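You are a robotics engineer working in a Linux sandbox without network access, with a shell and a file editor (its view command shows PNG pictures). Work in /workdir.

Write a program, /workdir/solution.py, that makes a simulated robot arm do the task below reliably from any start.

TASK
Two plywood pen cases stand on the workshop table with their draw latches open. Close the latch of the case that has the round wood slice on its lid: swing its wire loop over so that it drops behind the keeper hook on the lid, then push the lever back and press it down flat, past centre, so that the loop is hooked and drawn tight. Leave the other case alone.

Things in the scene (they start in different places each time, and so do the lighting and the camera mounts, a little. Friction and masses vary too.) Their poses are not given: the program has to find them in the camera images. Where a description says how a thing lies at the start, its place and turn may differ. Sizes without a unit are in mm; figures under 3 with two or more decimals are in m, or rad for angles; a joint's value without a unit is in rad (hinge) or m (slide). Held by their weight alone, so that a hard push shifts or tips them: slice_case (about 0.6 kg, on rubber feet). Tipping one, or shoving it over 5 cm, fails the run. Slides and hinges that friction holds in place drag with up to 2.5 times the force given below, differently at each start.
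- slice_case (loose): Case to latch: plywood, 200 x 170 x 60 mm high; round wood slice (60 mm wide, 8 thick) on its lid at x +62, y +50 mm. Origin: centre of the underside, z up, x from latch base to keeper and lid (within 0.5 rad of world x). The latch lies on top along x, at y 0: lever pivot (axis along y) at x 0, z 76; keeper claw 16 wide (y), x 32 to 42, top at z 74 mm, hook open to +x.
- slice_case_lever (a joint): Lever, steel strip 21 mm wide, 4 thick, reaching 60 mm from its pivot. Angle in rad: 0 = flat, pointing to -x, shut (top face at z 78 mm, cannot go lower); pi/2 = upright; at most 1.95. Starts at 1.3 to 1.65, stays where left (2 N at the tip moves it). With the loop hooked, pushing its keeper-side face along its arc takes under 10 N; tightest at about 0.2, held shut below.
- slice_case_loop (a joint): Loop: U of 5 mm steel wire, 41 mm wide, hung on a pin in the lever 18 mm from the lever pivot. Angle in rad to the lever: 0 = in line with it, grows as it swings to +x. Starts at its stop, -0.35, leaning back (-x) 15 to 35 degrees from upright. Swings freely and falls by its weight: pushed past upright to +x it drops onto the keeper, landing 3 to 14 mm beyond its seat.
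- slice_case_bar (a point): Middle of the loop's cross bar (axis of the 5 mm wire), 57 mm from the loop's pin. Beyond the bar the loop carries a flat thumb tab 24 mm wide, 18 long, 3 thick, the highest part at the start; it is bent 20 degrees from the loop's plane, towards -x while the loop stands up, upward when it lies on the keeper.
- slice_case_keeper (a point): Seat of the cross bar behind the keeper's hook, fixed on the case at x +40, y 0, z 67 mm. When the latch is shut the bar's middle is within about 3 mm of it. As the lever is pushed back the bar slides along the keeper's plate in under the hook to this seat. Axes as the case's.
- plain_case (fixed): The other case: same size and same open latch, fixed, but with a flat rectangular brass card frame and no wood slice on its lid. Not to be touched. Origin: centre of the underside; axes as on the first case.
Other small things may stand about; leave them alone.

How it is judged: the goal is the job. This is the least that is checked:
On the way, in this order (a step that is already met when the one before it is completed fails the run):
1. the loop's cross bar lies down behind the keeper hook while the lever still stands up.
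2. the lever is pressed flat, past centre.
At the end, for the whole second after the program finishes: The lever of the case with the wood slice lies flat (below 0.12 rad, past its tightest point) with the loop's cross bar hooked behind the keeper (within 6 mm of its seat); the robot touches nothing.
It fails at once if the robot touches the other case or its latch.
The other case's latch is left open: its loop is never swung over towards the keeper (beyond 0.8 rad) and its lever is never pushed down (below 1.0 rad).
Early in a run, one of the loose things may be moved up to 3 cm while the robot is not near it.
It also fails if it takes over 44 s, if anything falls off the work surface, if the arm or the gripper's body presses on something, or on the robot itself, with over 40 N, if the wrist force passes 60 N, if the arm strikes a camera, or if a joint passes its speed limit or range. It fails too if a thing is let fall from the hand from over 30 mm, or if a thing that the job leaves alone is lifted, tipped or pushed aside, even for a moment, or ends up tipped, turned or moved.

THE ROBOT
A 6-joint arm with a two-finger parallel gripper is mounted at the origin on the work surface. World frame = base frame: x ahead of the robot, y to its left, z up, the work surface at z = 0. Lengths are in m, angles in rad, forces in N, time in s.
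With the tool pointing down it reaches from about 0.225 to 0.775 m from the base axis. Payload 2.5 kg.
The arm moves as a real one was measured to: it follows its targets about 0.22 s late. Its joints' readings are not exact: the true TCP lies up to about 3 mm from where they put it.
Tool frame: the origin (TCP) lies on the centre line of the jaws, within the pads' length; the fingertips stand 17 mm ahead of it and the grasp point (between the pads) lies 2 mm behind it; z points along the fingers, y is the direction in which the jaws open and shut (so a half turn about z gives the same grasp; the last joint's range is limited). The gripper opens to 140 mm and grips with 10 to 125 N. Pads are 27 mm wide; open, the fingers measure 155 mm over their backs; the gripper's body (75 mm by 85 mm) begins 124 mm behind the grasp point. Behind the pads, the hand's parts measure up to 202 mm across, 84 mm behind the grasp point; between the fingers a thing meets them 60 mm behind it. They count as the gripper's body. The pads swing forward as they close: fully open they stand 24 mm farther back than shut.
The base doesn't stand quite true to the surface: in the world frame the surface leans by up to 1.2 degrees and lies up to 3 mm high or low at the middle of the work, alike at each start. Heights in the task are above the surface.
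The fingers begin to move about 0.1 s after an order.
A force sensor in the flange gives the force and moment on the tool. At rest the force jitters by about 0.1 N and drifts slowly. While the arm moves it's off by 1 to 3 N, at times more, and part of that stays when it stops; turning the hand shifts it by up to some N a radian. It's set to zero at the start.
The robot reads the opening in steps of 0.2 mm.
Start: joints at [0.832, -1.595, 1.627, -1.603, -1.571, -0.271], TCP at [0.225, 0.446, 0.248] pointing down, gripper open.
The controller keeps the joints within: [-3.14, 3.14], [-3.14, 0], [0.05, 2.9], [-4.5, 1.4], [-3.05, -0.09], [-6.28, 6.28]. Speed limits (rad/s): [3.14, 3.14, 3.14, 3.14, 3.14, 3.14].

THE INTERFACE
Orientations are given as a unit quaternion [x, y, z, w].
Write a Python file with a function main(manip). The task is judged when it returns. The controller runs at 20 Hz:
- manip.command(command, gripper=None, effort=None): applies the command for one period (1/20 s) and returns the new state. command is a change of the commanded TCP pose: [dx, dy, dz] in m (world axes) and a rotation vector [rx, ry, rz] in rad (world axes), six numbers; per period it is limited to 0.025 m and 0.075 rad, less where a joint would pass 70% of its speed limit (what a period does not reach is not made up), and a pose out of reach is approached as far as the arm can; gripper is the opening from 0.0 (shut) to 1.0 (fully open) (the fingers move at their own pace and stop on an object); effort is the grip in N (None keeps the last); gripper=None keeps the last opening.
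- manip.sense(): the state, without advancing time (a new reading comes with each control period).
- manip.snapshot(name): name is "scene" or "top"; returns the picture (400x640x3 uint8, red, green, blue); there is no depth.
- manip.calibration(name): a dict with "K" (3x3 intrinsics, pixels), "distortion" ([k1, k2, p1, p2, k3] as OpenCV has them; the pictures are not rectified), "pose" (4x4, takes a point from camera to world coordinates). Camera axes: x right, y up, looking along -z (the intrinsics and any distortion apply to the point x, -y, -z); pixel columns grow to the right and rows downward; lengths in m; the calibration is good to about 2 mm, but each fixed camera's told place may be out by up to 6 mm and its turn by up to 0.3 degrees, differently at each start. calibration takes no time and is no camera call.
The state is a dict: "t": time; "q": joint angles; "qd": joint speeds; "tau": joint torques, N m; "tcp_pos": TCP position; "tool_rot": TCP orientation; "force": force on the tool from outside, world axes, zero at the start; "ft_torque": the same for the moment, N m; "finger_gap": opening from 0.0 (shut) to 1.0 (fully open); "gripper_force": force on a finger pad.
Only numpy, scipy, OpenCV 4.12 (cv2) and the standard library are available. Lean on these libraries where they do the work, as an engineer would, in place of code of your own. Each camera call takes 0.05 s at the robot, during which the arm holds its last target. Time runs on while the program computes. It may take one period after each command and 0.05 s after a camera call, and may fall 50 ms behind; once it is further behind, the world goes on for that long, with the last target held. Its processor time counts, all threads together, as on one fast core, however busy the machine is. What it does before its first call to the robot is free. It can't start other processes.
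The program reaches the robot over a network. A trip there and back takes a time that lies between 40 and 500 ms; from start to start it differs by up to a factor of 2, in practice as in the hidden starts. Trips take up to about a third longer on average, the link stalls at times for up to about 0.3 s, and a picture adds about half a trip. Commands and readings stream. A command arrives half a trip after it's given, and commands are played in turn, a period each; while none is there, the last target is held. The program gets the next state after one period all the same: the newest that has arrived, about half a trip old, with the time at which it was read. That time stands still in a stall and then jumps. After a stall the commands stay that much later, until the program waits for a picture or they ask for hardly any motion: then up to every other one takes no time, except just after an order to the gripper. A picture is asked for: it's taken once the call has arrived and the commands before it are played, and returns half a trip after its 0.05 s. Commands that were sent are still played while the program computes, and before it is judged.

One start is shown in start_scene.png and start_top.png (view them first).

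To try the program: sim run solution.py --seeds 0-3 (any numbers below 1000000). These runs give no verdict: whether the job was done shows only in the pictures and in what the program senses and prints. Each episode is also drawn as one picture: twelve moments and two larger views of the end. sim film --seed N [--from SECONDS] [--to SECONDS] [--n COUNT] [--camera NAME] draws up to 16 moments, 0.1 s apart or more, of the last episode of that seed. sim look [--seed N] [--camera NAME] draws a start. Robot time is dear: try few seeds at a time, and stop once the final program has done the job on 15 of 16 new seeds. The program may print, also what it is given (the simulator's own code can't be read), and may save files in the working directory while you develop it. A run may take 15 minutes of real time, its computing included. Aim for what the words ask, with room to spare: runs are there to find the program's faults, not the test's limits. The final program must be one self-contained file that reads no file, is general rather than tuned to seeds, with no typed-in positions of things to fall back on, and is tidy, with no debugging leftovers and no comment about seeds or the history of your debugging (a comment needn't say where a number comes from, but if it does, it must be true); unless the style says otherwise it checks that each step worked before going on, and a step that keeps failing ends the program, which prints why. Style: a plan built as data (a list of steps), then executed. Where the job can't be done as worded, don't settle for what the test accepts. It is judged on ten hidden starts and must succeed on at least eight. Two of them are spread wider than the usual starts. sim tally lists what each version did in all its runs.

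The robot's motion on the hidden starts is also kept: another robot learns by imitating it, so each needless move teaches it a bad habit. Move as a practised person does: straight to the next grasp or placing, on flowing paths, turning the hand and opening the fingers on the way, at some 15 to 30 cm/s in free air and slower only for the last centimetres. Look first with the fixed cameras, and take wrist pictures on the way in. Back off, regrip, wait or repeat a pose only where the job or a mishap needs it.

View /workdir/start_scene.png

View /workdir/start_top.png

```bash
cd /workdir; ls -la; sim --help; sim run --help; sim look --help; sim film --help; nproc; python3 -c "import cv2,scipy;print(cv2.__version__,scipy.__version__)"
```

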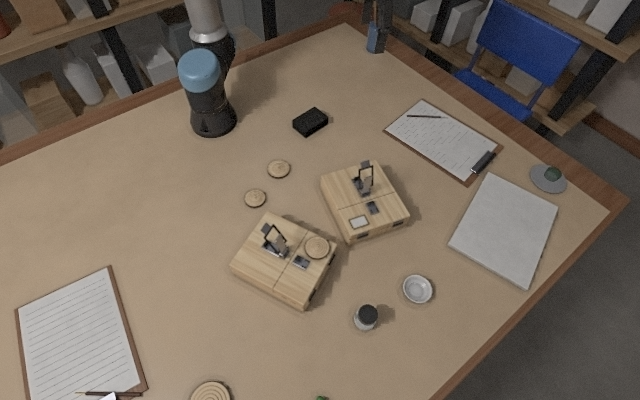

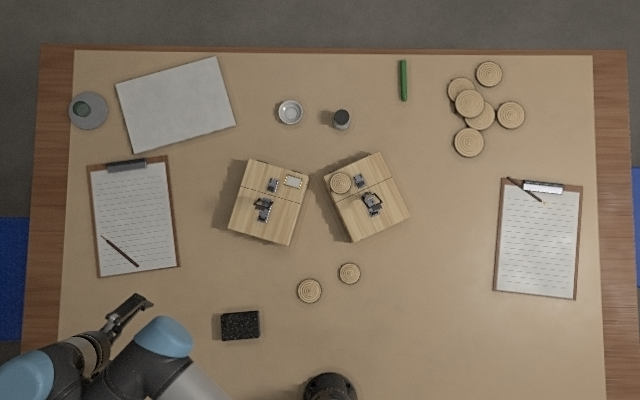

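```text
total 684
drwxr-xr-x  3 agent agent   4096 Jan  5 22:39 .
drwxr-xr-x 23 root  root    4096 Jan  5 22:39 ..
drwxr-xr-x  2 agent agent   4096 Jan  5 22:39 pics
-rw-r--r--  1 agent agent 362494 Jan  1  1970 start_scene.png
-rw-r--r--  1 agent agent 322371 Jan  1  1970 start_top.png
usage: sim [-h] {run,look,film,tally} ...

positional arguments:
  {run,look,film,tally}

options:
  -h, --help            show this help message and exit
usage: sim run [-h] [--seeds SEEDS] [--film] program

positional arguments:
  program

options:
  -h, --help     show this help message and exit
  --seeds SEEDS
  --film
usage: sim look [-h] [--seed SEED] [--camera CAMERA]

options:
  -h, --help       show this help message and exit
  --seed SEED
  --camera CAMERA
usage: sim film [-h] [--seed SEED] [--from START] [--to STOP] [--n N]
                [--camera CAMERA]

options:
  -h, --help       show this help message and exit
  --seed SEED
  --from START
  --to STOP
  --n N
  --camera CAMERA
4
4.12.0 1.16.1
```

```bash
cd /workdir; mkdir -p data; cat > grab.py <<'E'
import numpy as np, pickle, time
def main(manip):
    d={}
    d['s']=manip.sense()
    for n in ('top','scene'):
        d['cal_'+n]=manip.calibration(n)
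        d[n]=manip.snapshot(n)
        print(n,manip.sense()['t'])
    d['seq']=[]
    for i in range(8):
        d['seq'].append((manip.snapshot('top'),manip.sense()['t']))
        for k in range(4): manip.command([0]*6)
    print([t for _,t in d['seq']])
    print(d['s'],d['cal_top'],d['cal_scene'])
    pickle.dump(d,open('data/g_%d.pkl'%int(abs(d['cal_top']['pose'][0][3])*1e7),'wb'))
E
time sim run grab.py --seeds 0-3; ls -la data pics; sim look --seed 4; sim look --seed 4 --camera foo
```

```text
seed 0: ran (5.38 s)
  peaks (forces smoothed over 0.04 s; joint_speed as a share of its limit): {'wrist_N': 0.02, 'joint_speed': 0.0}
  printed:
    top 0.1833
    scene 0.4167
    [0.6583, 1.0917, 1.5333, 1.9833, 2.425, 2.8667, 3.3, 3.75]
    {'t': 0.0, 'q': array([ 0.831696, -1.5945  ,  1.6272  , -1.6035  , -1.5708  , -0.271308]), 'qd': array([ 0.00053147, -0.00013376, -0.00137411,  0.00039968, -0.00063212,
            0.00018143]), 'tau': array([ 1.52788232e-01, -2.28106815e+01, -2.36880360e+01, -2.63332647e+00,
            1.07843655e-03,  3.18204503e-03]), 'tcp_pos': array([0.22546165, 0.44629077, 0.24819886]), 'tool_rot': array([8.51738484e-01, 5.23967131e-01, 2.27287628e-06, 1.25708047e-06]), 'force': array([0., 0., 0.]), 'ft_torque': array([-4.01364811e-05, -5.64733112e-04,  3.41612933e-04]), 'gripper_force': 0.0, 'finger_gap': 0.9997499999999999} {'K': array([[443.7375122 ,   0.        , 323.45877664],
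           [  0.        , 443.7375122 , 208.34678935],
           [  0.        ,   0.        ,   1.        ]]), 'distortion': array([0.02332203, 0.        , 0.        , 0.        , 0.        ]), 'pose': array([[-7.35453566e-03,  9.96534326e-01, -8.28567938e-02,
             4.11418380e-01],
           [-9.99972310e-01, -7.42334514e-03, -5.22422292e-04,
             5.81911015e-03],
           [-1.13568632e-03,  8.28506573e-02,  9.96561327e-01,
             1.24811819e+00],
           [ 0.00000000e+00,  0.00000000e+00,  0.00000000e+00,
             1.00000000e+00]])} {'K': array([[344.98779554,   0.        , 309.95644602],
           [  0.        , 344.98779554, 198.17789484],
           [  0.        ,   0.        ,   1.        ]]), 'distortion': array([-0.03944572,  0.        ,  0.        ,  0.        ,  0.        ]), 'pose': array([[ 0.57460276, -0.69148532,  0.43781242,  0.86123628],
           [ 0.81839075,  0.48005158, -0.31589091, -0.24544487],
           [ 0.00826139,  0.53981342,  0.84174415,  0.81327895],
           [ 0.        ,  0.        ,  0.        ,  1.        ]])}
seed 1: ran (5.49 s)
  peaks (forces smoothed over 0.04 s; joint_speed as a share of its limit): {'wrist_N': 0.02, 'joint_speed': 0.0}
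  printed:
    top 0.1833
    scene 0.4333
    [0.6833, 1.1417, 1.6, 2.0417, 2.4917, 2.95, 3.4, 3.8583]
    {'t': 0.0, 'q': array([ 0.831696, -1.5945  ,  1.6272  , -1.6035  , -1.5708  , -0.271296]), 'qd': array([ 8.43526050e-05,  1.81423067e-04, -1.27874855e-03,  6.41863668e-04,
            6.12059035e-04,  7.45582503e-04]), 'tau': array([ 1.54514446e-01, -2.28211199e+01, -2.36840961e+01, -2.63214431e+00,
            9.87483957e-03,  7.41079754e-03]), 'tcp_pos': array([0.22546165, 0.44629077, 0.24819886]), 'tool_rot': array([8.51741628e-01, 5.23962020e-01, 2.27288382e-06, 1.25706683e-06]), 'force': array([0., 0., 0.]), 'ft_torque': array([0.00654558, 0.00436347, 0.00246645]), 'gripper_force': 0.0, 'finger_gap': 0.9997499999999999} {'K': array([[443.7375122 ,   0.        , 323.45877664],
           [  0.        , 443.7375122 , 208.34678935],
           [  0.        ,   0.        ,   1.        ]]), 'distortion': array([0.02332203, 0.        , 0.        , 0.        , 0.        ]), 'pose': array([[-0.02010496,  0.99549794, -0.09262636,  0.39379419],
           [-0.99978109, -0.02055496, -0.00390674,  0.0163245 ],
           [-0.00579308,  0.09252754,  0.99569327,  1.26911253],
           [ 0.        ,  0.        ,  0.        ,  1.        ]])} {'K': array([[344.98779554,   0.        , 309.95644602],
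           [  0.        , 344.98779554, 198.17789484],
           [  0.        ,   0.        ,   1.        ]]), 'distortion': array([-0.03944572,  0.        ,  0.        ,  0.        ,  0.        ]), 'pose': array([[ 0.61115452, -0.6516562 ,  0.44925978,  0.86424551],
           [ 0.79140909,  0.49398079, -0.36007586, -0.26673599],
           [ 0.01271996,  0.57561027,  0.81762523,  0.77485249],
           [ 0.        ,  0.        ,  0.        ,  1.        ]])}
seed 2: ran (5.14 s)
  peaks (forces smoothed over 0.04 s; joint_speed as a share of its limit): {'wrist_N': 0.02, 'joint_speed': 0.0}
  printed:
    top 0.1583
    scene 0.3833
    [0.6, 1.0083, 1.4333, 1.8583, 2.2833, 2.7, 3.1167, 3.5333]
    {'t': 0.0, 'q': array([ 0.831708, -1.5945  ,  1.6272  , -1.6035  , -1.5708  , -0.271296]), 'qd': array([ 3.72382451e-06, -2.22258771e-04, -3.15464620e-04,  9.02054758e-04,
            2.98769190e-04, -2.93994443e-04]), 'tau': array([ 1.52816829e-01, -2.28281367e+01, -2.36883470e+01, -2.63348516e+00,
            1.80073924e-03, -5.73612506e-03]), 'tcp_pos': array([0.2254563 , 0.44629348, 0.24819886]), 'tool_rot': array([8.51738484e-01, 5.23967131e-01, 2.27289136e-06, 1.25705319e-06]), 'force': array([0., 0., 0.]), 'ft_torque': array([-0.00010048,  0.00095093,  0.00071709]), 'gripper_force': 0.0, 'finger_gap': 0.9997499999999999} {'K': array([[443.7375122 ,   0.        , 323.45877664],
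           [  0.        , 443.7375122 , 208.34678935],
           [  0.        ,   0.        ,   1.        ]]), 'distortion': array([0.02332203, 0.        , 0.        , 0.        , 0.        ]), 'pose': array([[ 0.01444796,  0.99600356, -0.08813717,  0.40519341],
           [-0.99963649,  0.01639466,  0.02140338,  0.03326267],
           [ 0.02276282,  0.08779589,  0.99587837,  1.2745402 ],
           [ 0.        ,  0.        ,  0.        ,  1.        ]])} {'K': array([[344.98779554,   0.        , 309.95644602],
           [  0.        , 344.98779554, 198.17789484],
           [  0.        ,   0.        ,   1.        ]]), 'distortion': array([-0.03944572,  0.        ,  0.        ,  0.        ,  0.        ]), 'pose': array([[ 0.55774699, -0.69738217,  0.45008488,  0.88062421],
           [ 0.82999362,  0.47212517, -0.29699903, -0.2392427 ],
           [-0.00537457,  0.5392179 ,  0.84214914,  0.79917667],
           [ 0.        ,  0.        ,  0.        ,  1.        ]])}
seed 3: ran (4.67 s)
  peaks (forces smoothed over 0.04 s; joint_speed as a share of its limit): {'wrist_N': 0.02, 'joint_speed': 0.0}
  printed:
    top 0.125
    scene 0.3
    [0.475, 0.8583, 1.225, 1.6, 1.9667, 2.3417, 2.7167, 3.0917]
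    {'t': 0.0, 'q': array([ 0.831696, -1.5945  ,  1.6272  , -1.6035  , -1.5708  , -0.271296]), 'qd': array([-0.00010276,  0.0003905 , -0.00065587,  0.00103076, -0.00022073,
           -0.00014216]), 'tau': array([ 1.46154345e-01, -2.28399257e+01, -2.36901404e+01, -2.62455452e+00,
            5.55710706e-03, -1.14361901e-03]), 'tcp_pos': array([0.22546165, 0.44629077, 0.24819886]), 'tool_rot': array([8.51741628e-01, 5.23962020e-01, 2.27288382e-06, 1.25706683e-06]), 'force': array([0., 0., 0.]), 'ft_torque': array([-0.00515297,  0.0008071 ,  0.00392824]), 'gripper_force': 0.0, 'finger_gap': 0.9997499999999999} {'K': array([[443.7375122 ,   0.        , 323.45877664],
           [  0.        , 443.7375122 , 208.34678935],
           [  0.        ,   0.        ,   1.        ]]), 'distortion': array([0.02332203, 0.        , 0.        , 0.        , 0.        ]), 'pose': array([[ 0.02346503,  0.99804884, -0.05786107,  0.41821796],
           [-0.9996532 ,  0.02273204, -0.01329403,  0.01646148],
           [-0.01195279,  0.05815294,  0.99823613,  1.2754701 ],
           [ 0.        ,  0.        ,  0.        ,  1.        ]])} {'K': array([[344.98779554,   0.        , 309.95644602],
           [  0.        , 344.98779554, 198.17789484],
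           [  0.        ,   0.        ,   1.        ]]), 'distortion': array([-0.03944572,  0.        ,  0.        ,  0.        ,  0.        ]), 'pose': array([[ 0.57170586, -0.68830942,  0.44652274,  0.87984103],
           [ 0.82045608,  0.4782562 , -0.31324563, -0.25468742],
           [ 0.00205764,  0.54543666,  0.83814952,  0.80039786],
           [ 0.        ,  0.        ,  0.        ,  1.        ]])}
seed 0 drawn, picture: /workdir/pics/film_4_0.png
seed 1 drawn, picture: /workdir/pics/film_4_1.png
seed 2 drawn, picture: /workdir/pics/film_4_2.png
seed 3 drawn, picture: /workdir/pics/film_4_3.png
4 run
data:
total 30024
drwxr-xr-x 2 agent agent    4096 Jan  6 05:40 .
drwxr-xr-x 4 agent agent    4096 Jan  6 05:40 ..
-rw-r--r-- 1 agent agent 7682060 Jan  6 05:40 g_3937941.pkl
-rw-r--r-- 1 agent agent 7682060 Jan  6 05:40 g_4051934.pkl
-rw-r--r-- 1 agent agent 7682060 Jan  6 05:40 g_4114183.pkl
-rw-r--r-- 1 agent agent 7682060 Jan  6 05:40 g_4182179.pkl

pics:
total 4316
drwxr-xr-x 2 agent agent    4096 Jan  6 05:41 .
drwxr-xr-x 4 agent agent    4096 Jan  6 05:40 ..
-rw-r--r-- 1 agent agent 1091167 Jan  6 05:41 film_4_0.png
-rw-r--r-- 1 agent agent 1104581 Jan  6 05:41 film_4_1.png
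-rw-r--r-- 1 agent agent 1102237 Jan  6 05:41 film_4_2.png
-rw-r--r-- 1 agent agent 1104761 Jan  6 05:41 film_4_3.png
picture: /workdir/pics/look_1.png

real	0m12.389s
user	0m0.045s
sys	0m0.004s
refused: cameras: scene, top
```

View /workdir/pics/film_4_0.png

View /workdir/pics/look_1.png

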